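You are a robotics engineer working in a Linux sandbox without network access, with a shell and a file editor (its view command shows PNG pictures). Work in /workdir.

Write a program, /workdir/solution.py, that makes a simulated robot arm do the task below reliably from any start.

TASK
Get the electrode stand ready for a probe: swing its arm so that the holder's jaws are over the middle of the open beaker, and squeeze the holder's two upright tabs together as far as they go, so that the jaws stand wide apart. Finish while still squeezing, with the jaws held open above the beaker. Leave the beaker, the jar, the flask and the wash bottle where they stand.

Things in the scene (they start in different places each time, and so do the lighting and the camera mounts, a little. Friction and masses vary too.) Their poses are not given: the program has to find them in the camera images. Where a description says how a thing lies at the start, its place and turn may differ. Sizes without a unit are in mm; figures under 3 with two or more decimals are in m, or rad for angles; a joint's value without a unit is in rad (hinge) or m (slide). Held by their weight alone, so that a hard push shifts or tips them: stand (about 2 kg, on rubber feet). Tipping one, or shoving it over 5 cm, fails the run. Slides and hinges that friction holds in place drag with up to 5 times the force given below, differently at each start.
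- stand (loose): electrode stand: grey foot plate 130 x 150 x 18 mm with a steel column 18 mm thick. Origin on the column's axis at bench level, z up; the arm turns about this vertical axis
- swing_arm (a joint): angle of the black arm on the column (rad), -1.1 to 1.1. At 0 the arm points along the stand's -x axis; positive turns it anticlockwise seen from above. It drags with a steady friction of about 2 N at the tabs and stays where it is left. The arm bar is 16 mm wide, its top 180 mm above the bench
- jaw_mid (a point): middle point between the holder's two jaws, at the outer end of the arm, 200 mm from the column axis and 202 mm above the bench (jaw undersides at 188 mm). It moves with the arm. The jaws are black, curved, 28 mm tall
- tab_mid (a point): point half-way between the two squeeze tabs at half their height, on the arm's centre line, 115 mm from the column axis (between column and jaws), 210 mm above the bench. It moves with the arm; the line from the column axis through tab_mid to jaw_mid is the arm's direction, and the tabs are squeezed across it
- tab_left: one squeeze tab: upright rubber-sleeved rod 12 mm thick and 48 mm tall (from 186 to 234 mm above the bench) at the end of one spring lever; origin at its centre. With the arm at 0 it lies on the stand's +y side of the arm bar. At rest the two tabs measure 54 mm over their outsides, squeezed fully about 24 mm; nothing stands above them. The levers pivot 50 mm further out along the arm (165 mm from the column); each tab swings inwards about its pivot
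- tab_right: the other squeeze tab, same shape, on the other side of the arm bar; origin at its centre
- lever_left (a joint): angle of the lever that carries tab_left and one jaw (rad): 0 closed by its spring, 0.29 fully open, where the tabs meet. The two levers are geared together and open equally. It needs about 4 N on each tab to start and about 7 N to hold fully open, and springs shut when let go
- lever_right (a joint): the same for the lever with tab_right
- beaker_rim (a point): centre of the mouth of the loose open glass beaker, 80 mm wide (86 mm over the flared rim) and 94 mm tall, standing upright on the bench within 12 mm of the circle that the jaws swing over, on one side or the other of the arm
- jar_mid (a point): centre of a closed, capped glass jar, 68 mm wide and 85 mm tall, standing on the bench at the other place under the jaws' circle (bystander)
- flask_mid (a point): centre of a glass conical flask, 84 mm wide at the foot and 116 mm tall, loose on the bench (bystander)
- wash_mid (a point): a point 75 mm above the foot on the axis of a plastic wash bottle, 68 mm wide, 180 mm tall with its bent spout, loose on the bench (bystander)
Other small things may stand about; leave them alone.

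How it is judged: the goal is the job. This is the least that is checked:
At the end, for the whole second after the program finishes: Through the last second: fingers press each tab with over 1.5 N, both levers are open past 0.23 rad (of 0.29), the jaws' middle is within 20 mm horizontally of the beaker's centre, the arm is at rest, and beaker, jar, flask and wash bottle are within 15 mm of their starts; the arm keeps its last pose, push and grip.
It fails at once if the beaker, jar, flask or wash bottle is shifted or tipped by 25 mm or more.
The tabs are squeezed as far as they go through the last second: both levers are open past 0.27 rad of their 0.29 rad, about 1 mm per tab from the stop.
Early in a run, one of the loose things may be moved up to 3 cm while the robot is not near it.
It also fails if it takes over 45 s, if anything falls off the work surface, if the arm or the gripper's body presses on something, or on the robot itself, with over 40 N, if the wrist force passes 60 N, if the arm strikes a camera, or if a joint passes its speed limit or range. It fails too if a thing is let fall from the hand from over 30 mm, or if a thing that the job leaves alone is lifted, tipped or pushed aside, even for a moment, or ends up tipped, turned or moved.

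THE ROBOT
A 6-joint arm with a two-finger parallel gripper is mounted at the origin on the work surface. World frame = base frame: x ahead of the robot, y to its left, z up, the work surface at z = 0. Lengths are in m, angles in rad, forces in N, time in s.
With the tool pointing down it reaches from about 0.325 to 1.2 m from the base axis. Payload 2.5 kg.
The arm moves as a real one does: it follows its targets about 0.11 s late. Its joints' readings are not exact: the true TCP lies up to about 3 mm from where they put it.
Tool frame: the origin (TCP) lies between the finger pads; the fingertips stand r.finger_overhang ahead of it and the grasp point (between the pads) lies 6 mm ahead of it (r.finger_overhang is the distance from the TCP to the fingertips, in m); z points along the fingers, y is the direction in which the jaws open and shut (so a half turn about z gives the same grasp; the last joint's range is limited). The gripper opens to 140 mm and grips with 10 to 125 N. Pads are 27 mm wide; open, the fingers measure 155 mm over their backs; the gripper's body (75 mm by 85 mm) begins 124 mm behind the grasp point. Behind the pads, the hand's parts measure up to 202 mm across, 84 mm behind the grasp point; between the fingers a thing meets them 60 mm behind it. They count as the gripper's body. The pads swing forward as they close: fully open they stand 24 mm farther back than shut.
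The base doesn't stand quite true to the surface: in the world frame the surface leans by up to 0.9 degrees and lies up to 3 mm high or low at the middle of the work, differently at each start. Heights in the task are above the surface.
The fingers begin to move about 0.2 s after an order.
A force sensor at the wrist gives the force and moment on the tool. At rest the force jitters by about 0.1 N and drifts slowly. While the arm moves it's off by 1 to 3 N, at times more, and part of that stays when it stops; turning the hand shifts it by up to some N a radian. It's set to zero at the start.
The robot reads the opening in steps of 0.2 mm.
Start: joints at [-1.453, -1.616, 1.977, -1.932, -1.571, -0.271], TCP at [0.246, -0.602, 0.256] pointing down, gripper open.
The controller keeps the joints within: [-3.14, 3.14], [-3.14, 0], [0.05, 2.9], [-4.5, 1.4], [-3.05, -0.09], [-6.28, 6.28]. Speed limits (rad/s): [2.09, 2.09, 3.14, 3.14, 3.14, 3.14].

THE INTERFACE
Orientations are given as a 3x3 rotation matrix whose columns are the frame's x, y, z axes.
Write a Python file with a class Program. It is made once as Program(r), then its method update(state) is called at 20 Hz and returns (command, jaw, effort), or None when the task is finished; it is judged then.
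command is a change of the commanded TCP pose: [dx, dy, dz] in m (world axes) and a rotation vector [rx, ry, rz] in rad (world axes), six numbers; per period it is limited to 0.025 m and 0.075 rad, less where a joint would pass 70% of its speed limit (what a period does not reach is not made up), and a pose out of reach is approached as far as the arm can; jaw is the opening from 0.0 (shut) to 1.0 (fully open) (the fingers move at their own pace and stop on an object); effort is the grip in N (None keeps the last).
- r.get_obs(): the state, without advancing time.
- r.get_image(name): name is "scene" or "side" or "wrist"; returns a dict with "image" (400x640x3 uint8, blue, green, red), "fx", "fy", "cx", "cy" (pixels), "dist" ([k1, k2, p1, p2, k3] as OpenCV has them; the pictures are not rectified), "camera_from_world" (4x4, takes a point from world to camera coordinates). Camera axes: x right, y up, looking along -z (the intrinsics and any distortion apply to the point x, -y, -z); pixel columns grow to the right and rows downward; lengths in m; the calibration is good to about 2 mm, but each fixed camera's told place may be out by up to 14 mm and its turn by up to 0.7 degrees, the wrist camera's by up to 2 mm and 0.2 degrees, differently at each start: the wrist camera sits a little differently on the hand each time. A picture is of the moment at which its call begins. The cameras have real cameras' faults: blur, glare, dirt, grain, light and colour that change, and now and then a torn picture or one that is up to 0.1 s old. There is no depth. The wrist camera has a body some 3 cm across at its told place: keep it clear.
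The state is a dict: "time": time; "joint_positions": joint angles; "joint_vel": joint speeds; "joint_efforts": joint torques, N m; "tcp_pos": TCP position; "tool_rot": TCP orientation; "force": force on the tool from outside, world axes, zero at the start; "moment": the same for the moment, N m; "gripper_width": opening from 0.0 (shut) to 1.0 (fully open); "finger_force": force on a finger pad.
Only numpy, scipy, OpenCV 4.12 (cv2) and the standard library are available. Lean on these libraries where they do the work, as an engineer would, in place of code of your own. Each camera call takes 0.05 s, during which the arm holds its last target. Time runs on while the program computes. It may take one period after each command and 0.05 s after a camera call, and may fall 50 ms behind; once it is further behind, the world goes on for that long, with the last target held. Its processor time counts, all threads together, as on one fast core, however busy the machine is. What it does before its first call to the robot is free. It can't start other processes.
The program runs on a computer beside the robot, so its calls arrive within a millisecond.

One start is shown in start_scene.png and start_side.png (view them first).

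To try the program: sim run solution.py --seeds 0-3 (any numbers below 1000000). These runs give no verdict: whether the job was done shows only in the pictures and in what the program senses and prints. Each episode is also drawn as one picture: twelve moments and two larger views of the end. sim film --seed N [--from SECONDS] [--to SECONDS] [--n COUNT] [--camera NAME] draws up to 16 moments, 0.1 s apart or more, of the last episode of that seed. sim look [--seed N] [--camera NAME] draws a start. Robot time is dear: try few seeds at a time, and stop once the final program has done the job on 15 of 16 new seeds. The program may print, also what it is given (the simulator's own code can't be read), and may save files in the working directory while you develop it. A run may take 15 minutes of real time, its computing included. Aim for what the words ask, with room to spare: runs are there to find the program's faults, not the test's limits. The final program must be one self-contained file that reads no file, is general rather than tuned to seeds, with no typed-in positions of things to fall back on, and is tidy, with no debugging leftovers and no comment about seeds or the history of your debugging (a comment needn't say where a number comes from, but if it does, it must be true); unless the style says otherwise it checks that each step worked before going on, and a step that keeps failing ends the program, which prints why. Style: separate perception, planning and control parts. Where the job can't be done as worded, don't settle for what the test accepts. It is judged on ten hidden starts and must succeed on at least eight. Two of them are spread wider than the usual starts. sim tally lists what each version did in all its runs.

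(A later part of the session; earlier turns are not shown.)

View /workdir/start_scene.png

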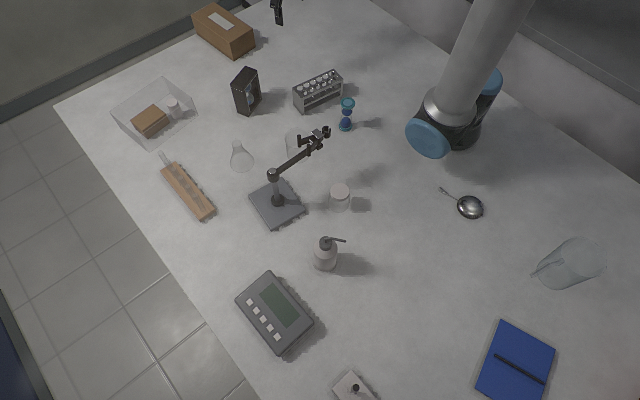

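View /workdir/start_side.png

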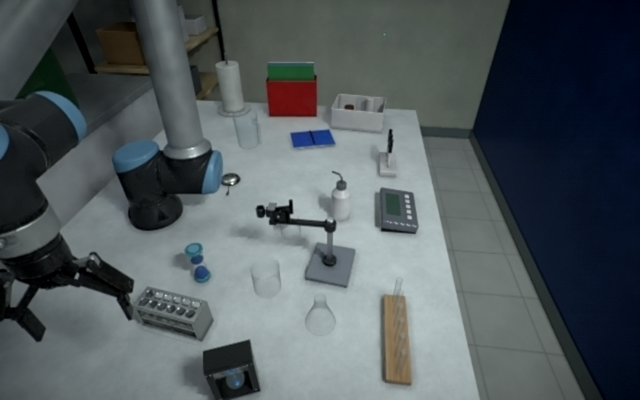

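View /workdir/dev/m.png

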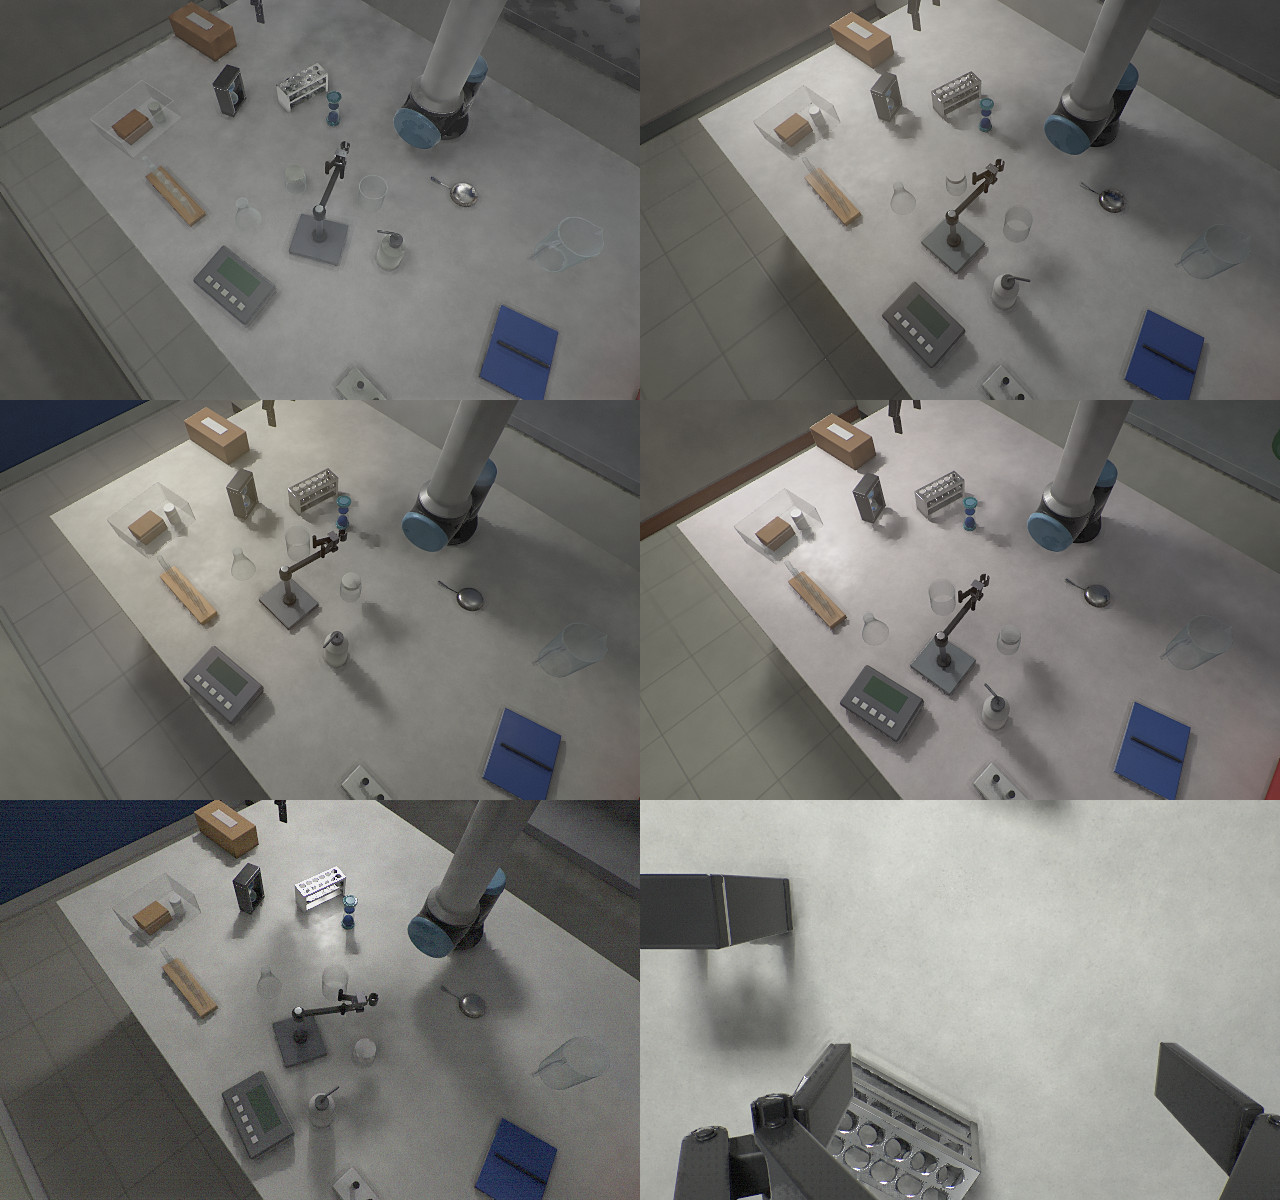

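```bash
cd /workdir; cat > dev/c0.py <<'E'
import numpy as np, pickle, time
class Program:
    def __init__(s,r):
        s.r=r
        np.set_printoptions(precision=4,suppress=True)
        o=r.get_obs(); print(o, r.finger_overhang, [a for a in dir(r) if not a.startswith('_')])
        d={}
        for n in ('scene','side','wrist'):
            im=r.get_image(n); d[n]=im
            print(n,{k:v for k,v in im.items() if k!='image'}); print(np.linalg.inv(im['camera_from_world']))
        T=np.eye(4);T[:3,:3]=o['tool_rot'];T[:3,3]=o['tcp_pos']
        print(np.linalg.inv(T)@np.linalg.inv(d['wrist']['camera_from_world']))
        pickle.dump(d,open('/workdir/dev/c0.pkl','wb'))
    def update(s,st): return None
E
sim run dev/c0.py --seeds 0
```

```text
seed 0: ran (1.45 s)
  peaks (forces smoothed over 0.04 s; joint_speed as a share of its limit): {'wrist_N': 0.04, 'joint_speed': 0.0}
  printed:
    {'time': 0.0, 'joint_positions': array([-1.453 , -1.6163,  1.9774, -1.9319, -1.5708, -0.271 ]), 'joint_vel': array([ 0.0008, -0.0002, -0.0009, -0.0003, -0.0007,  0.0002]), 'joint_efforts': array([ -0.2627, -39.5315, -44.8596,  -4.3304,  -0.0062,   0.0174]), 'tcp_pos': array([ 0.2464, -0.6015,  0.2562]), 'tool_rot': array([[ 0.3791, -0.9254, -0.    ],
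           [-0.9254, -0.3791,  0.    ],
           [-0.    ,  0.    , -1.    ]]), 'force': array([0., 0., 0.]), 'moment': array([-0.    , -0.0007,  0.0004]), 'finger_force': 0.0, 'gripper_width': 0.9994285714285712} 0.025 ['Unreachable', 'finger_overhang', 'get_image', 'get_obs']
    scene {'fx': 383.9555555555556, 'fy': 384.07222222222225, 'cx': 321.6166666666666, 'cy': 199.9611111111111, 'dist': array([0., 0., 0., 0., 0.]), 'camera_from_world': array([[-0.7383,  0.6742,  0.0192,  0.4422],
           [-0.5861, -0.6552,  0.4767,  0.262 ],
           [ 0.3339,  0.3407,  0.8789, -1.4181],
           [ 0.    ,  0.    ,  0.    ,  1.    ]])}
    [[-0.7383 -0.5861  0.3339  0.9535]
     [ 0.6742 -0.6552  0.3407  0.3566]
     [ 0.0192  0.4767  0.8789  1.113 ]
     [ 0.      0.      0.      1.    ]]
    side {'fx': 352.43333333333334, 'fy': 352.43333333333334, 'cx': 319.5, 'cy': 199.5, 'dist': array([-0.05,  0.06,  0.  ,  0.  ,  0.  ]), 'camera_from_world': array([[ 0.9893,  0.1456,  0.0032, -0.5913],
           [-0.0912,  0.6025,  0.7929, -0.0374],
           [ 0.1135, -0.7847,  0.6093, -1.3196],
           [ 0.    ,  0.    ,  0.    ,  1.    ]])}
    [[ 0.9893 -0.0912  0.1135  0.7314]
     [ 0.1456  0.6025 -0.7847 -0.927 ]
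     [ 0.0032  0.7929  0.6093  0.8356]
     [ 0.      0.      0.      1.    ]]
    wrist {'fx': 463.71, 'fy': 463.77, 'cx': 320.42, 'cy': 199.98, 'dist': array([ 0.0069, -0.0556, -0.0003,  0.0001,  0.0377]), 'camera_from_world': array([[-0.925 , -0.3799, -0.0003,  0.0193],
           [ 0.3684, -0.8968, -0.2452, -0.5975],
           [ 0.0929, -0.227 ,  0.9695, -0.6209],
           [ 0.    ,  0.    ,  0.    ,  1.    ]])}
    [[-0.925   0.3684  0.0929  0.2957]
     [-0.3799 -0.8968 -0.227  -0.6694]
     [-0.0003 -0.2452  0.9695  0.4555]
     [ 0.      0.      0.      1.    ]]
    [[ 0.0009  0.9695  0.2452  0.0815]
     [ 1.     -0.0009  0.0001 -0.0198]
     [ 0.0003  0.2452 -0.9695 -0.1992]
     [ 0.      0.      0.      1.    ]]
1 run
```

```bash
cd /workdir; cat > dev/t.py <<'E'
import pickle,cv2,numpy as np
d=pickle.load(open('dev/c0.pkl','rb'))
def bp(c,u,v,z):
    K=np.array([[c['fx'],0,c['cx']],[0,c['fy'],c['cy']],[0,0,1]])
    p=cv2.undistortPoints(np.array([[[u,v]]],float),K,c['dist'])[0,0]
    T=np.linalg.inv(c['camera_from_world']); r=T[:3,:3]@[p[0],-p[1],-1]
    return T[:3,3]+r*(z-T[2,3])/r[2]
print(bp(d['scene'],319,255,.02),bp(d['scene'],319,231,.19),bp(d['scene'],358,171,.21))
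a=cv2.resize(d['scene']['image'][150:330,230:430],None,fx=4,fy=4,interpolation=cv2.INTER_CUBIC)
b=cv2.resize(d['side']['image'][150:330,230:430],None,fx=4,fy=4,interpolation=cv2.INTER_CUBIC)
cv2.imwrite('dev/m.png',np.hstack([a,b]))
E
python3 dev/t.py
```

View /workdir/dev/m.png

```text
[0.67094713 0.06661438 0.02      ] [0.67031671 0.06258496 0.19      ] [0.47249716 0.00645721 0.21      ]
```

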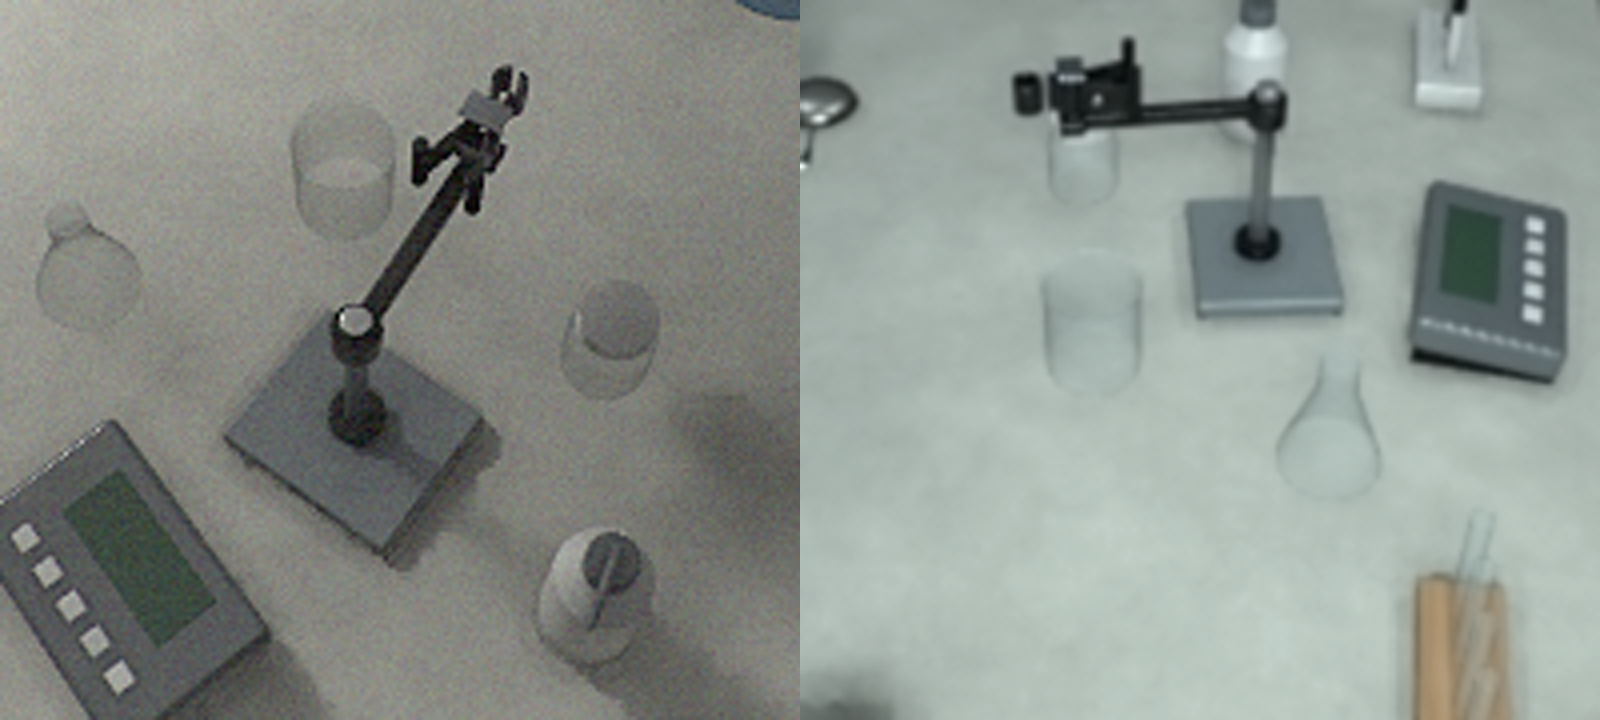

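```bash
cd /workdir; cat > dev/base.py <<'E'
import numpy as np, cv2, pickle, time
from scipy import ndimage, optimize
from scipy.spatial.transform import Rotation
class View:
    def __init__(s,shot):
        s.image=shot['image']; s.gray=cv2.cvtColor(s.image,cv2.COLOR_BGR2GRAY).astype(np.float32)
        s.f=np.array([shot['fx'],shot['fy']]); s.c=np.array([shot['cx'],shot['cy']]); s.dist=np.asarray(shot['dist'],float)
        T=np.diag([1.,-1,-1,1])@shot['camera_from_world']; s.R=T[:3,:3]; s.t=T[:3,3]; s.eye=-s.R.T@s.t
    def project(s,P):
        p=P@s.R.T+s.t; z=np.maximum(p[...,2],1e-3); x=np.clip(p[...,0]/z,-1.2,1.2); y=np.clip(p[...,1]/z,-1.2,1.2)
        k1,k2,p1,p2,k3=s.dist; r2=x*x+y*y; g=1+r2*(k1+r2*(k2+r2*k3))
        return np.stack([x*g+2*p1*x*y+p2*(r2+2*x*x),y*g+p1*(r2+2*y*y)+2*p2*x*y],-1)*s.f+s.c
def ortho(v,img,xs,ys,z):
    X,Y=np.meshgrid(xs,ys); uv=v.project(np.stack([X,Y,np.full_like(X,z)],-1)).astype(np.float32)
    return cv2.remap(img,uv,None,cv2.INTER_LINEAR,borderValue=0)
def coarse(views):
    step=.005; xs=np.arange(.2,1.2,step); ys=np.arange(-.7,.7,step)
    angs=np.arange(0,2*np.pi,np.radians(4)); vols=[]
    for v in views:
        g=cv2.GaussianBlur(v.gray,(0,0),.7); bg=cv2.morphologyEx(cv2.GaussianBlur(v.gray,(0,0),1.5),cv2.MORPH_CLOSE,np.ones((21,21),np.uint8))
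        dark=np.clip(1-g/(bg+1),0,.6).astype(np.float32)
        bar,head,foot=[ortho(v,dark,xs,ys,z) for z in (.174,.205,.024)]
        vol=[]
        for a in angs:
            u=np.array([np.cos(a),np.sin(a)]); n=np.array([-u[1],u[0]])
            def at(img,p):
                d=np.round(p/step).astype(int); return np.roll(img,(-d[1],-d[0]),(0,1))
            parts=[at(bar,u*l)-.5*(at(bar,u*l+n*.025)+at(bar,u*l-n*.025)) for l in (.025,.045,.065,.085)]
            parts+=[at(head,u*l) for l in (.145,.2)]+[at(foot,u*0),at(bar,u*0)-at(bar,-u*.04)]
            vol.append(np.mean(parts,0))
        vols.append(np.array(vol))
    tot=sum(ndimage.maximum_filter(v,(3,9,9),mode='wrap') for v in vols)
    k,j,i=np.unravel_index(tot.argmax(),tot.shape); out=[]
    for v in vols:
        ks=np.arange(k-1,k+2)%len(angs); w=v[ks][:,j-4:j+5,i-4:i+5]; a,b,c=np.unravel_index(w.argmax(),w.shape)
        out.append([xs[i-4+c],ys[j-4+b],angs[k]+(a-1)*np.radians(4),w.max()])
    return np.array(out)
E
cat dev/base.py - > dev/c1.py <<'E'
import glob
class Program:
    def __init__(s,r):
        s.r=r; s.g=s.run(); s.st=None
    def update(s,st):
        s.st=st
        return next(s.g,None)
    def move(s,p,yaw):
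        R=np.array([[np.cos(yaw),np.sin(yaw),0],[np.sin(yaw),-np.cos(yaw),0],[0,0,-1]])
        p0=s.p.copy(); y0=s.yaw
        n=int(max(np.linalg.norm(p-p0)/.016*1.5,abs(yaw-y0)/.06*1.5,8))+1
        for i in range(1,n+1):
            t=i/n; t=t*t*(3-2*t); q=p0+(p-p0)*t; y=y0+(yaw-y0)*t
            c=np.r_[q-s.p,0,0,y-s.yaw]; s.p=q; s.yaw=y
            yield c,1.0,None
        for i in range(8): yield np.zeros(6),1.0,None
    def run(s):
        d={'fixed':[s.r.get_image(n) for n in ('scene','side')],'wrist':[],'st':[]}
        t=time.process_time()
        o=coarse([View(x) for x in d['fixed']]); print(o,time.process_time()-t)
        x,y,a,_=o.mean(0); d['coarse']=(x,y,a)
        s.p=s.st['tcp_pos'].copy(); R=s.st['tool_rot']; s.yaw=np.arctan2(R[1,0],R[0,0])
        u=np.array([np.cos(a),np.sin(a),0]); n=np.array([-u[1],u[0],0]); c=np.array([x,y,0])
        yaw=a-2*np.pi
        yield from s.move(s.p+[0,0,.12],s.yaw)
        for l,w,z,dy in ((.08,0,.42,0),(.06,.12,.34,0),(.06,-.12,.34,0),(.06,0,.32,0),(.115,0,.30,0)):
            yield from s.move(c+u*l+n*w+[0,0,z],yaw+dy)
            d['wrist'].append(s.r.get_image('wrist')); d['st'].append(s.st)
            print(s.st['time'],s.st['tcp_pos']-s.p,s.st['joint_positions'].round(2))
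        d['fixed2']=[s.r.get_image(n) for n in ('scene','side')]
        pickle.dump(d,open('/workdir/dev/d_%.3f_%.3f.pkl'%(x,y),'wb'))
E
python3 -c "
import sys;sys.path.insert(0,'dev')
from base import *
d=pickle.load(open('dev/c0.pkl','rb'));t=time.time();print(coarse([View(d[n]) for n in ('scene','side')]),time.time()-t)"
```

```text
[[0.67       0.065      3.4906585  0.57586616]
 [0.675      0.06       3.35103216 0.53912562]] 0.47861361503601074
```

```bash
cd /workdir; time sim run dev/c1.py --seeds 0-2; ls dev pics
```

```text
seed 0: ran (11.53 s, 0.43 s of it while the program computed)
  peaks (forces smoothed over 0.04 s; joint_speed as a share of its limit): {'wrist_N': 2.16, 'joint_speed': 0.43}
  printed:
    [[0.67       0.065      3.4906585  0.57586616]
     [0.675      0.06       3.35103216 0.53912562]] 0.5501856789999999
    5.3833 [ 8.35623675e-06  3.32533559e-06 -2.23364042e-06] [-0.23 -1.77  1.81 -1.62 -1.57  2.63]
    6.5333 [ 1.52351125e-06 -7.19454484e-06 -8.66927102e-06] [-0.38 -1.65  1.86 -1.78 -1.57  2.49]
    8.1333 [3.24084802e-06 2.92357958e-06 3.50191117e-07] [-0.02 -1.74  1.93 -1.76 -1.57  2.84]
    9.1833 [ 9.01554563e-06 -8.35414388e-06 -4.88183861e-06] [-0.21 -1.71  1.94 -1.81 -1.57  2.65]
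    10.0833 [ 3.97047540e-06 -1.41003883e-06  9.50250464e-06] [-0.26 -1.8   2.05 -1.82 -1.57  2.6 ]
seed 1: ran (11.22 s, 0.38 s of it while the program computed)
  peaks (forces smoothed over 0.04 s; joint_speed as a share of its limit): {'wrist_N': 2.14, 'joint_speed': 0.41}
  printed:
    [[0.645      0.035      3.63028484 0.45170999]
     [0.645      0.005      3.56047167 0.49454814]] 0.45970138
    5.075 [ 6.49766957e-07  3.16095323e-06 -1.00198810e-05] [-0.33 -1.81  1.85 -1.61 -1.57  2.35]
    6.225 [-2.33809732e-06 -9.75449410e-06 -1.08408440e-05] [-0.44 -1.65  1.86 -1.78 -1.57  2.24]
    7.825 [-2.08564926e-06  1.24815692e-05  6.34186645e-06] [-0.14 -1.84  2.01 -1.74 -1.57  2.55]
    8.875 [ 2.84587631e-06 -1.58246426e-05 -1.10480064e-05] [-0.31 -1.75  1.98 -1.8  -1.57  2.38]
    9.775 [-2.20444285e-06 -5.13713150e-07  8.44171581e-06] [-0.38 -1.84  2.08 -1.81 -1.57  2.31]
seed 2: ran (11.42 s, 0.47 s of it while the program computed)
  peaks (forces smoothed over 0.04 s; joint_speed as a share of its limit): {'wrist_N': 2.14, 'joint_speed': 0.46}
  printed:
    [[0.68       0.02       3.28121899 0.55046898]
     [0.68       0.005      3.21140582 0.52732235]] 0.54909478
    5.2667 [-4.56827563e-06  4.33554772e-07 -2.71809069e-06] [-0.29 -1.76  1.81 -1.62 -1.57  2.75]
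    6.4167 [-6.63267954e-06 -1.28862561e-05 -4.19332998e-06] [-0.45 -1.67  1.87 -1.77 -1.57  2.59]
    8.0167 [-4.93949638e-06 -5.63153129e-06  5.97278963e-06] [-0.08 -1.71  1.91 -1.77 -1.57  2.96]
    9.0667 [-1.88808672e-07 -1.92679883e-05  1.09306832e-05] [-0.27 -1.7   1.94 -1.81 -1.57  2.76]
    9.9667 [-3.73997369e-06 -9.71324047e-06  1.69877972e-05] [-0.31 -1.79  2.05 -1.83 -1.57  2.73]
seed 0 drawn, picture: /workdir/pics/film_4_0.png
seed 1 drawn, picture: /workdir/pics/film_4_1.png
seed 2 drawn, picture: /workdir/pics/film_4_2.png
3 run
dev:
base.py
c0.pkl
c0.py
c1.py
d_0.645_0.020.pkl
d_0.673_0.063.pkl
d_0.680_0.013.pkl
m.png
t.py

pics:
film_4_0.png
film_4_1.png
film_4_2.png
look_1.png
look_2.png
look_3.png
look_4.png
look_5.png
look_6.png
look_7.png

real	0m18.806s
user	0m0.023s
sys	0m0.007s
```

```bash
cd /workdir; python3 -c "
import cv2,numpy as np,pickle,glob
ds=[pickle.load(open(f,'rb')) for f in sorted(glob.glob('dev/d_*.pkl'))]
cv2.imwrite('dev/m.png',np.vstack([np.hstack([d['wrist'][i]['image'] for d in ds]) for i in range(5)]))
cv2.imwrite('dev/m2.png',cv2.resize(ds[1]['wrist'][3]['image'],None,fx=2.5,fy=2.5,interpolation=cv2.INTER_CUBIC))
"
```

View /workdir/dev/m.png

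View /workdir/dev/m2.png

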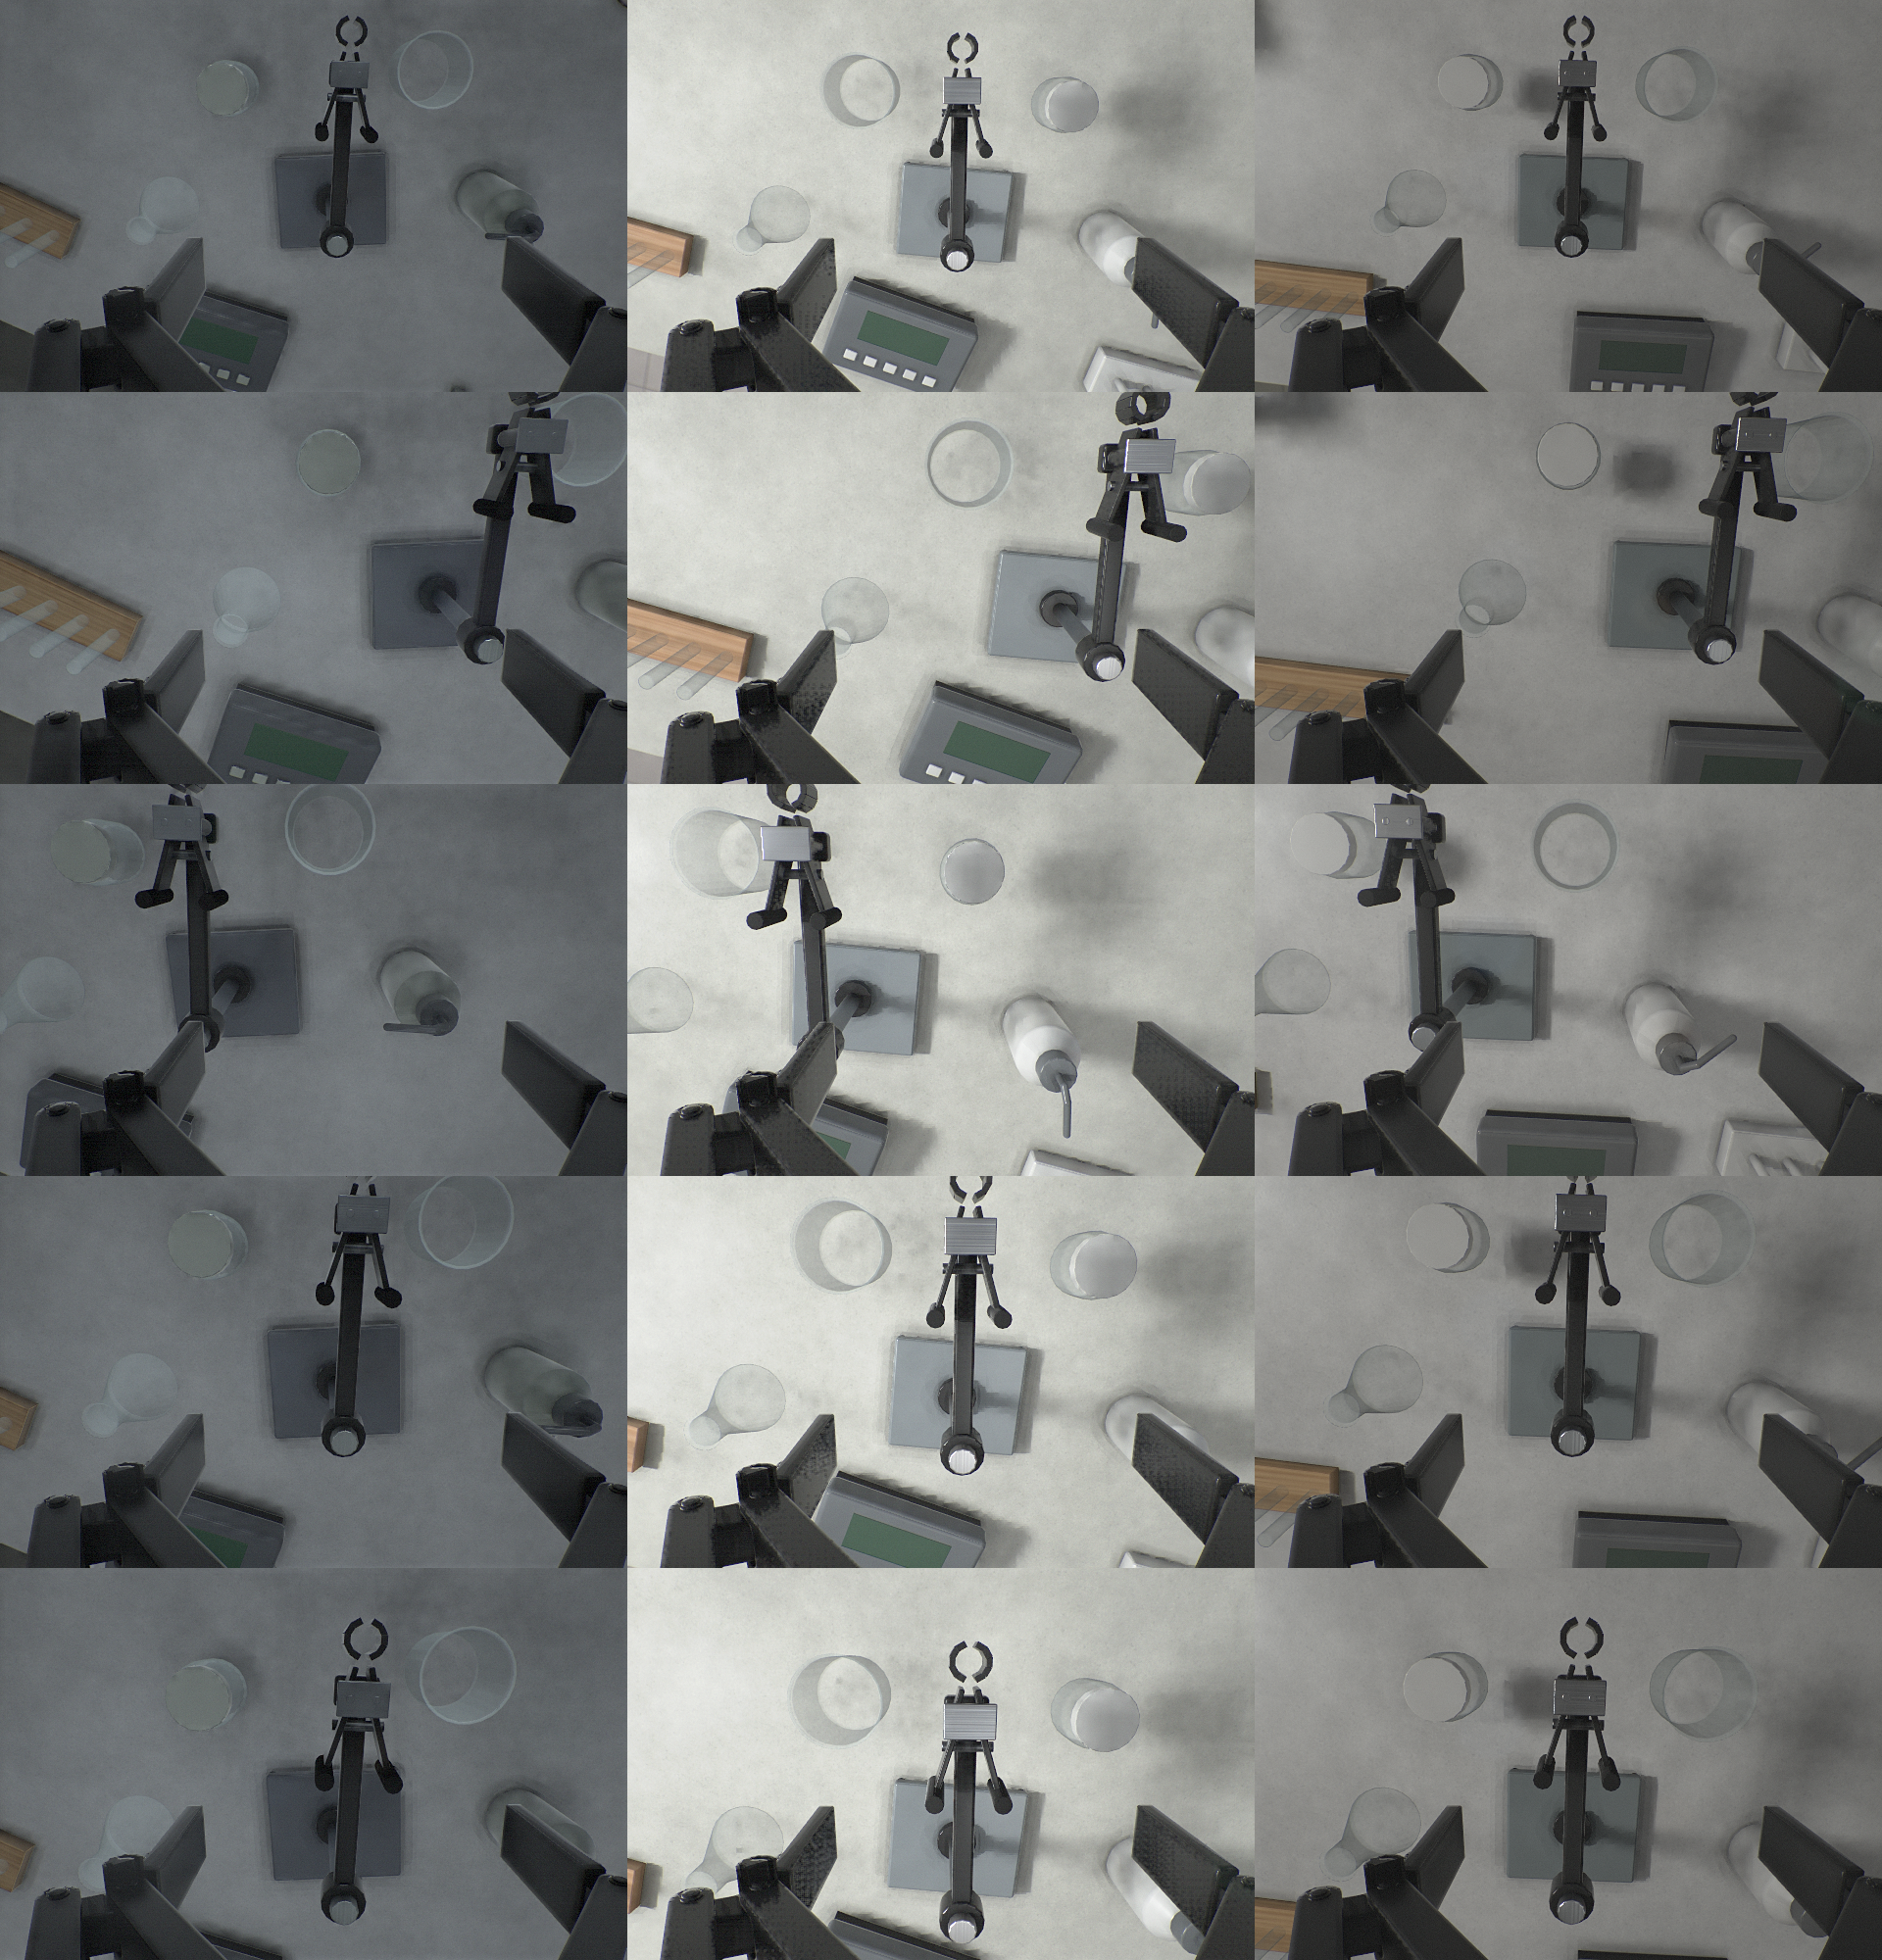

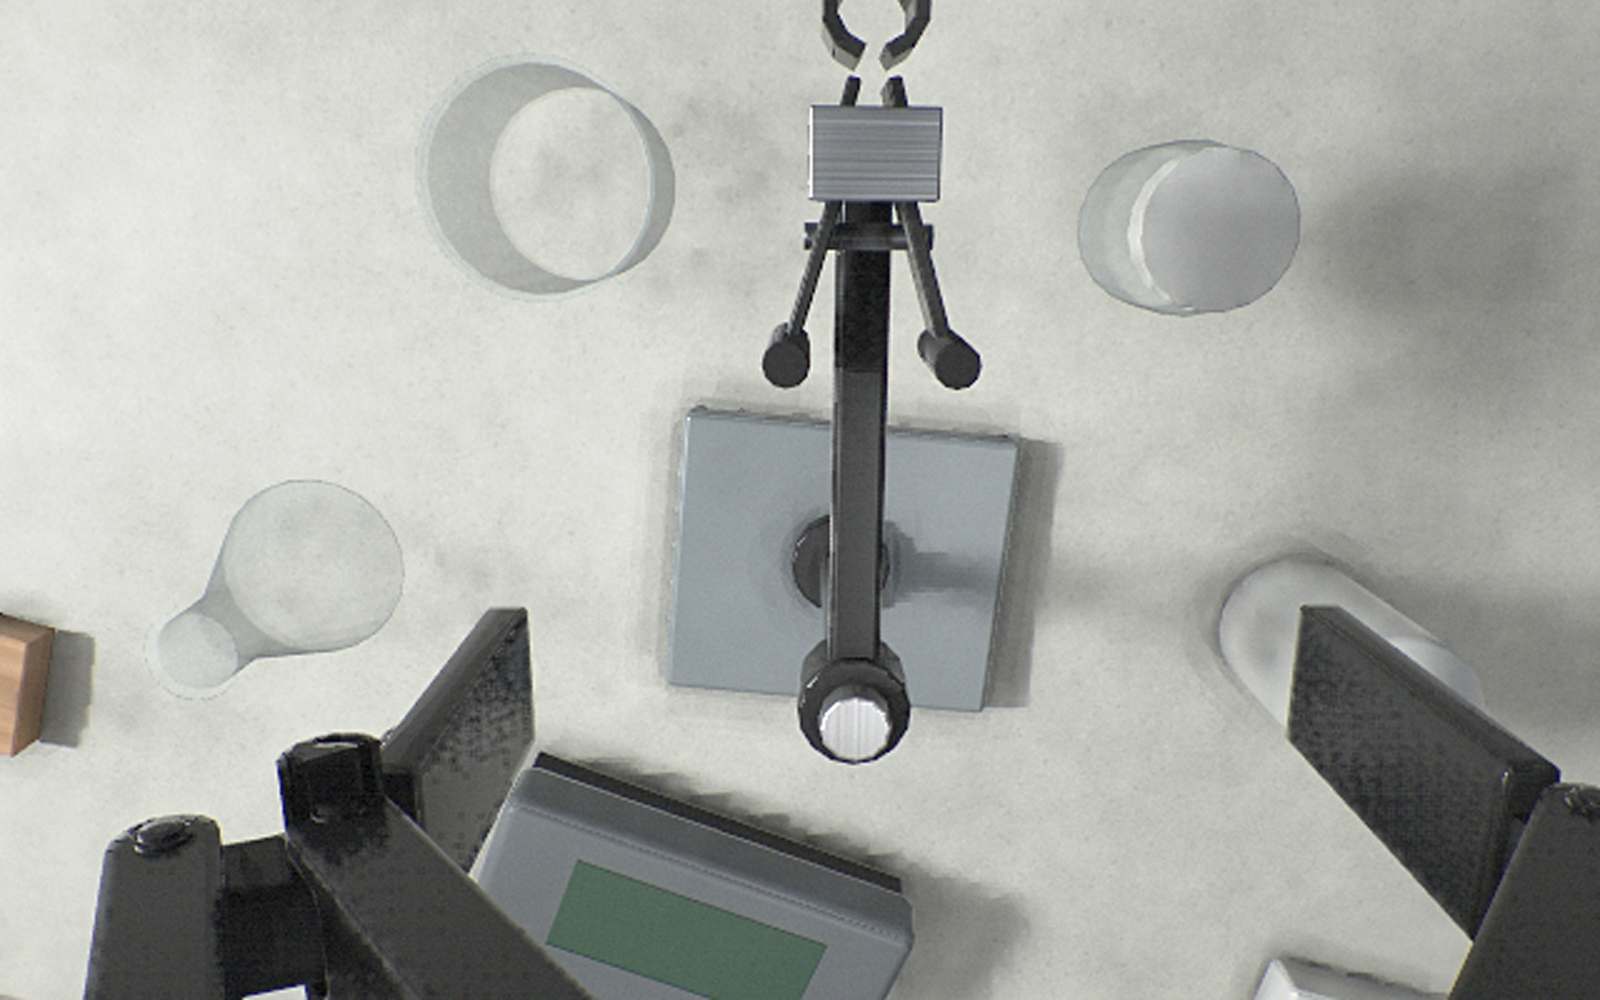

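```bash
cd /workdir; cat > dev/fit.py <<'E'
from base import *
import glob
def ring(x,y,r,z0,z1):
    a=np.linspace(0,2*np.pi,32,endpoint=False)
    return np.array([[x+r*np.cos(t),y+r*np.sin(t),z] for z in (z0,z1) for t in a])
def world(p,P):
    c,s=np.cos(p[2]),np.sin(p[2]); return P@np.array([[c,s,0],[-s,c,0],[0,0,1]])+[p[0],p[1],p[3]]
G0=np.array([.115,.021,.006,.2,.014,.016,.16,.188,.166,.008])
def outline(v,p,G):
    tl,tw,tr,jl,jr,hr,h0,h1,b0,bw=G
    o=v.project(world(p,np.array([[.1,0,.2],[.11,0,.2],[.1,.01,.2]]))); eu=o[1]-o[0]; en=o[2]-o[0]; eu/=np.linalg.norm(eu); en/=np.linalg.norm(en)
    UV=[];N=[]
    def add(P,degs):
        uv=v.project(world(p,P)); a=np.radians(degs); n=np.outer(np.cos(a),eu)+np.outer(np.sin(a),en); n/=np.linalg.norm(n,axis=1)[:,None]
        UV.append(uv[(uv@n.T).argmax(0)]); N.append(n)
    for s in (1,-1):
        add(ring(tl,s*tw,tr,.186,.234),s*np.arange(60,241,15))
        add(ring(jl,0,jr,.188,.216),s*np.arange(35,146,10))
        add(ring(0,0,hr,h0,h1),s*np.arange(70,180,10))
        for l in np.arange(.03,.101,.007): add(np.array([[l,s*bw,b0],[l,s*bw,.18]]),[s*90])
    return np.vstack(UV),np.vstack(N)
def edges(v,uv,n,w):
    L=np.log(cv2.GaussianBlur(v.gray,(0,0),.8)+10)
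    t=np.arange(-w-.5,w+.6,.25); q=(uv[:,None]+n[:,None]*t[None,:,None]).astype(np.float32)
    g=cv2.remap(cv2.GaussianBlur(v.gray,(0,0),.8),q,None,cv2.INTER_CUBIC); d=g[:,4:]-g[:,:-4]; k=d.argmax(1)
    ok=(d.max(1)>.04*g.mean(1))&(q[...,0].min(1)>0)&(q[...,0].max(1)<639)&(q[...,1].min(1)>0)&(q[...,1].max(1)<399)
    return uv+n*t[2:-2][k][:,None],ok
if __name__=='__main__':
  for f in sorted(glob.glob('dev/d_*.pkl')):
    d=pickle.load(open(f,'rb')); vs=[View(x) for x in d['wrist']]
    x=np.r_[d['coarse'],0,G0]
    for w in (20,12,8,5,3,3,2):
        E=[]
        for v in vs:
            uv,n=outline(v,x[:4],x[4:]); e,ok=edges(v,uv,n,w); E.append((e,ok,n))
        def res(y):
            return np.concatenate([((outline(v,y[:4],y[4:])[0]-e)*n).sum(1)[ok] for v,(e,ok,n) in zip(vs,E)]+[(y[4:]-G0)*(1e5 if w>4 else np.array([1e5,300,300,300,300,300,100,100,100,1e3]))])
        r=optimize.least_squares(res,x,loss='cauchy',f_scale=w/4,x_scale=.001,max_nfev=8); x=r.x
    print(np.round(d['coarse'],4),x[:4].round(4),(x[4:]*1000).round(1),np.median(abs(r.fun)))
    ims=[]
    for v in vs[:4]:
        im=cv2.resize(v.image,None,fx=1.5,fy=1.5)
        for q in outline(v,x[:4],x[4:])[0]: cv2.circle(im,tuple(((q+.5)*1.5-.5).round().astype(int)),1,(0,0,255),-1)
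        ims.append(im)
    cv2.imwrite('dev/m.png',np.vstack([np.hstack(ims[:2]),np.hstack(ims[2:])]))
E
python3 dev/fit.py
```

View /workdir/dev/m.png

```text
[0.645  0.02   3.5954] [ 6.4150e-01  2.1600e-02  3.5532e+00 -3.0000e-04] [115.   21.    5.7 200.4  12.7  16.9 158.9 181.7 167.    7.1] 0.40568012375253343
[0.6725 0.0625 3.4208] [6.8420e-01 6.1900e-02 3.4132e+00 2.5000e-03] [115.   21.    5.5 200.2  13.   17.3 158.5 182.9 167.2   7.4] 0.2915194977558099
[0.68   0.0125 3.2463] [ 6.7860e-01 -4.9000e-03  3.2221e+00 -1.6000e-03] [115.   21.    5.7 200.   13.   17.4 160.5 182.8 167.2   7.5] 0.44652395830308655
```

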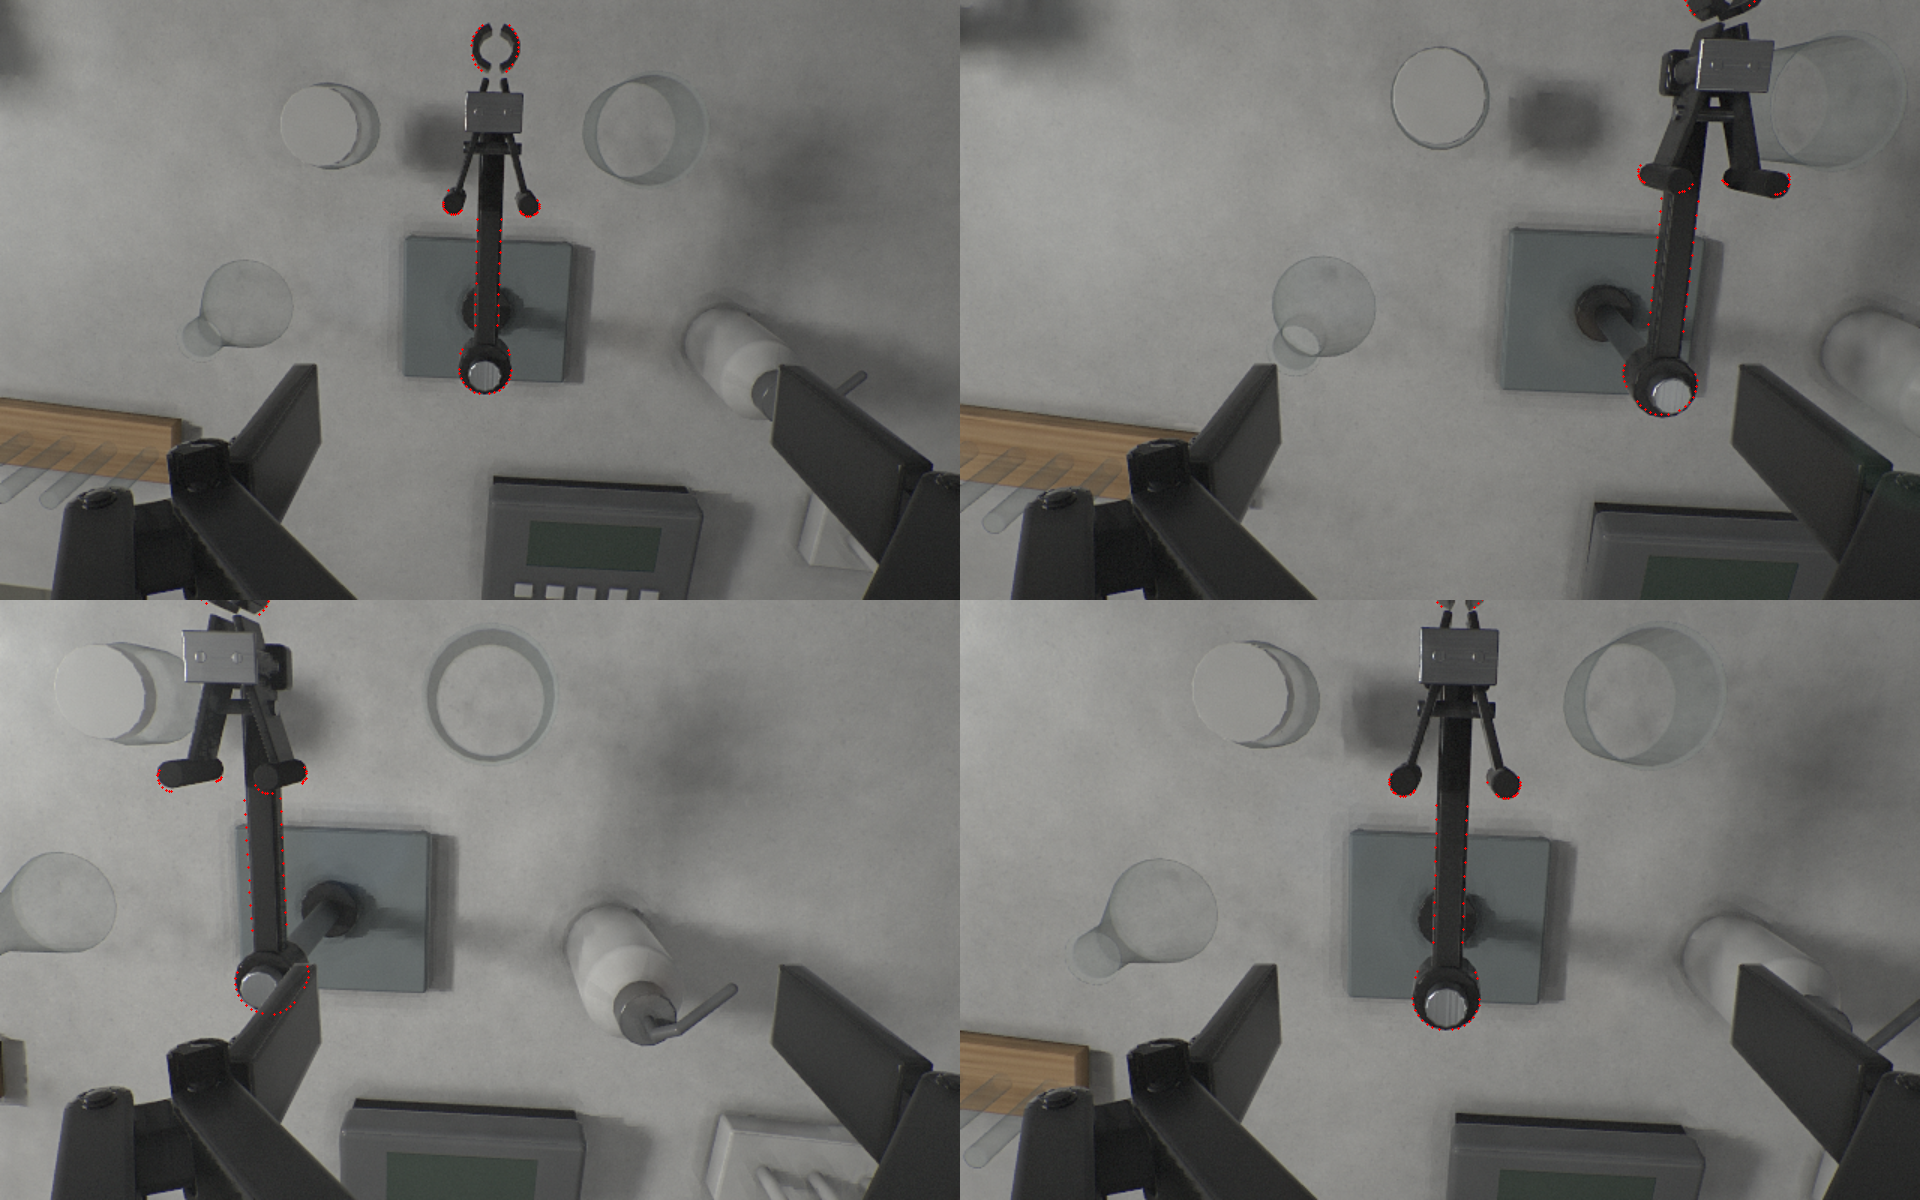

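```bash
cd /workdir; cat > dev/gl.py <<'E'
from base import *
import glob
P={'0.645':(.6415,.0216,3.5532,-.0003),'0.673':(.6842,.0619,3.4132,.0025),'0.680':(.6786,-.0049,3.2221,-.0016)}
STEP=.001
def slopes(v):
    L=np.log(cv2.GaussianBlur(v.gray,(0,0),.8)+8)
    bg=cv2.medianBlur(v.gray.astype(np.uint8),51)
    return L
def circ(v,L,xs,ys,z,r):
    m=50; X=xs[0]+STEP*np.arange(-m,len(xs)+m); Y=ys[0]+STEP*np.arange(-m,len(ys)+m)
    o=ortho(v,L,X,Y,z); gy,gx=np.gradient(o)
    noise=np.median(np.hypot(gx,gy)[o>0])
    ok=cv2.erode((o>np.median(o[o>0])-.45).astype(np.uint8),np.ones((7,7)))
    gx=np.clip(gx/noise,-8,8)*ok; gy=np.clip(gy/noise,-8,8)*ok
    tot=0
    for arc in np.linspace(0,2*np.pi,64,endpoint=False).reshape(16,4):
        s=0
        for a in arc:
            i,j=m+int(round(r/STEP*np.cos(a))),m+int(round(r/STEP*np.sin(a))); w=np.s_[j:j+len(ys),i:i+len(xs)]
            s=s+gx[w]*np.float32(np.cos(a))+gy[w]*np.float32(np.sin(a))
        tot=tot+np.minimum(abs(s)/4,3)
    return tot/48
rows=[]
for f in sorted(glob.glob('dev/d_*.pkl')):
    d=pickle.load(open(f,'rb')); vs=[View(x) for x in d['wrist']]; p=P[f[6:11]]
    xs=np.arange(p[0]-.26,p[0],STEP); ys=np.arange(p[1]-.26,p[1]+.26,STEP)
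    t=time.time();B=[];J=[]
    for v in vs:
        L=slopes(v); c=lambda z,r:circ(v,L,xs,ys,z+p[3],r)
        B.append((c(.094,.043)+c(.094,.039)+c(.002,.039))/3); J.append((c(.085,.034)+c(.002,.034))/2)
    print(time.time()-t)
    for nm,M in (('B',B),('J',J)):
        print(nm,[(round(xs[m.argmax()%len(xs)],3).item(),round(ys[m.argmax()//len(xs)],3).item(),round(float(m.max()),2)) for m in M+[np.mean(M,0)]])
    for nm,M,zs in (('B',B,(.094,.002)),('J',J,(.085,.002))):
      m=np.mean(M,0); j,i=np.unravel_index(m.argmax(),m.shape)
      for z in zs: print(nm,z,[round(np.mean([circ(v,slopes(v),xs[i-1:i+2],ys[j-1:j+2],z+p[3],r/1000).max() for v in vs]).item(),2) for r in range(30,47)])
    rows.append(np.hstack([B[0],B[4],np.mean(B,0),np.mean(J,0)]))
cv2.imwrite('dev/m.png',np.hstack([r[:520] for r in rows[:2]])*255)
E
python3 dev/gl.py
```

View /workdir/dev/m.png

```text
0.5579383373260498
B [(0.438, 0.047, 0.88), (0.629, -0.042, 0.44), (0.436, 0.046, 0.8), (0.438, 0.047, 0.74), (0.438, 0.047, 0.89), (0.438, 0.047, 0.72)]
J [(0.546, 0.215, 0.67), (0.561, -0.156, 0.62), (0.547, 0.214, 0.75), (0.544, 0.221, 0.55), (0.564, -0.162, 0.55), (0.547, 0.214, 0.51)]
B 0.094 [0.23, 0.23, 0.23, 0.24, 0.26, 0.23, 0.32, 0.45, 0.66, 0.84, 0.86, 0.81, 0.8, 0.81, 0.59, 0.42, 0.25]
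B 0.002 [0.26, 0.27, 0.25, 0.25, 0.24, 0.31, 0.4, 0.48, 0.57, 0.58, 0.57, 0.56, 0.5, 0.44, 0.3, 0.25, 0.25]
J 0.085 [0.29, 0.34, 0.38, 0.42, 0.44, 0.43, 0.37, 0.32, 0.3, 0.27, 0.25, 0.24, 0.23, 0.23, 0.23, 0.23, 0.21]
J 0.002 [0.29, 0.35, 0.42, 0.47, 0.57, 0.59, 0.57, 0.54, 0.55, 0.57, 0.56, 0.55, 0.51, 0.46, 0.4, 0.34, 0.26]
0.5505294799804688
B [(0.559, -0.088, 0.96), (0.56, -0.088, 0.87), (0.557, -0.087, 0.74), (0.559, -0.088, 0.92), (0.558, -0.088, 0.86), (0.559, -0.088, 0.83)]
J [(0.553, -0.078, 0.7), (0.562, -0.092, 0.72), (0.507, 0.158, 0.71), (0.556, -0.074, 0.69), (0.547, -0.076, 0.68), (0.565, -0.091, 0.58)]
B 0.094 [0.31, 0.33, 0.32, 0.33, 0.36, 0.4, 0.55, 0.69, 0.9, 0.96, 0.94, 0.84, 0.84, 0.78, 0.57, 0.44, 0.31]
B 0.002 [0.28, 0.29, 0.3, 0.3, 0.3, 0.34, 0.47, 0.67, 0.88, 0.91, 0.93, 0.9, 0.65, 0.54, 0.34, 0.3, 0.31]
J 0.085 [0.32, 0.36, 0.47, 0.56, 0.6, 0.62, 0.63, 0.62, 0.61, 0.6, 0.58, 0.56, 0.55, 0.57, 0.55, 0.52, 0.49]
J 0.002 [0.32, 0.42, 0.5, 0.55, 0.6, 0.63, 0.63, 0.58, 0.54, 0.53, 0.55, 0.57, 0.57, 0.59, 0.53, 0.49, 0.45]
0.5463802814483643
B [(0.513, 0.101, 0.81), (0.557, -0.056, 0.54), (0.512, 0.101, 0.92), (0.513, 0.101, 0.81), (0.513, 0.1, 0.81), (0.513, 0.101, 0.72)]
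J [(0.51, 0.108, 0.67), (0.546, -0.06, 0.82), (0.517, 0.101, 0.68), (0.518, 0.082, 0.63), (0.51, 0.08, 0.65), (0.536, -0.146, 0.57)]
B 0.094 [0.3, 0.37, 0.42, 0.42, 0.45, 0.4, 0.45, 0.6, 0.76, 0.89, 0.92, 0.82, 0.78, 0.69, 0.49, 0.36, 0.26]
B 0.002 [0.25, 0.24, 0.24, 0.25, 0.29, 0.34, 0.42, 0.51, 0.66, 0.76, 0.84, 0.85, 0.64, 0.58, 0.47, 0.33, 0.31]
J 0.085 [0.85, 0.69, 0.63, 0.58, 0.53, 0.52, 0.48, 0.42, 0.41, 0.39, 0.38, 0.35, 0.36, 0.37, 0.35, 0.35, 0.36]
J 0.002 [0.45, 0.48, 0.59, 0.68, 0.7, 0.7, 0.71, 0.68, 0.59, 0.45, 0.34, 0.3, 0.26, 0.25, 0.22, 0.22, 0.22]
[ WARN:0@7.034] global loadsave.cpp:1063 imwrite_ Unsupported depth image for selected encoder is fallbacked to CV_8U.
```

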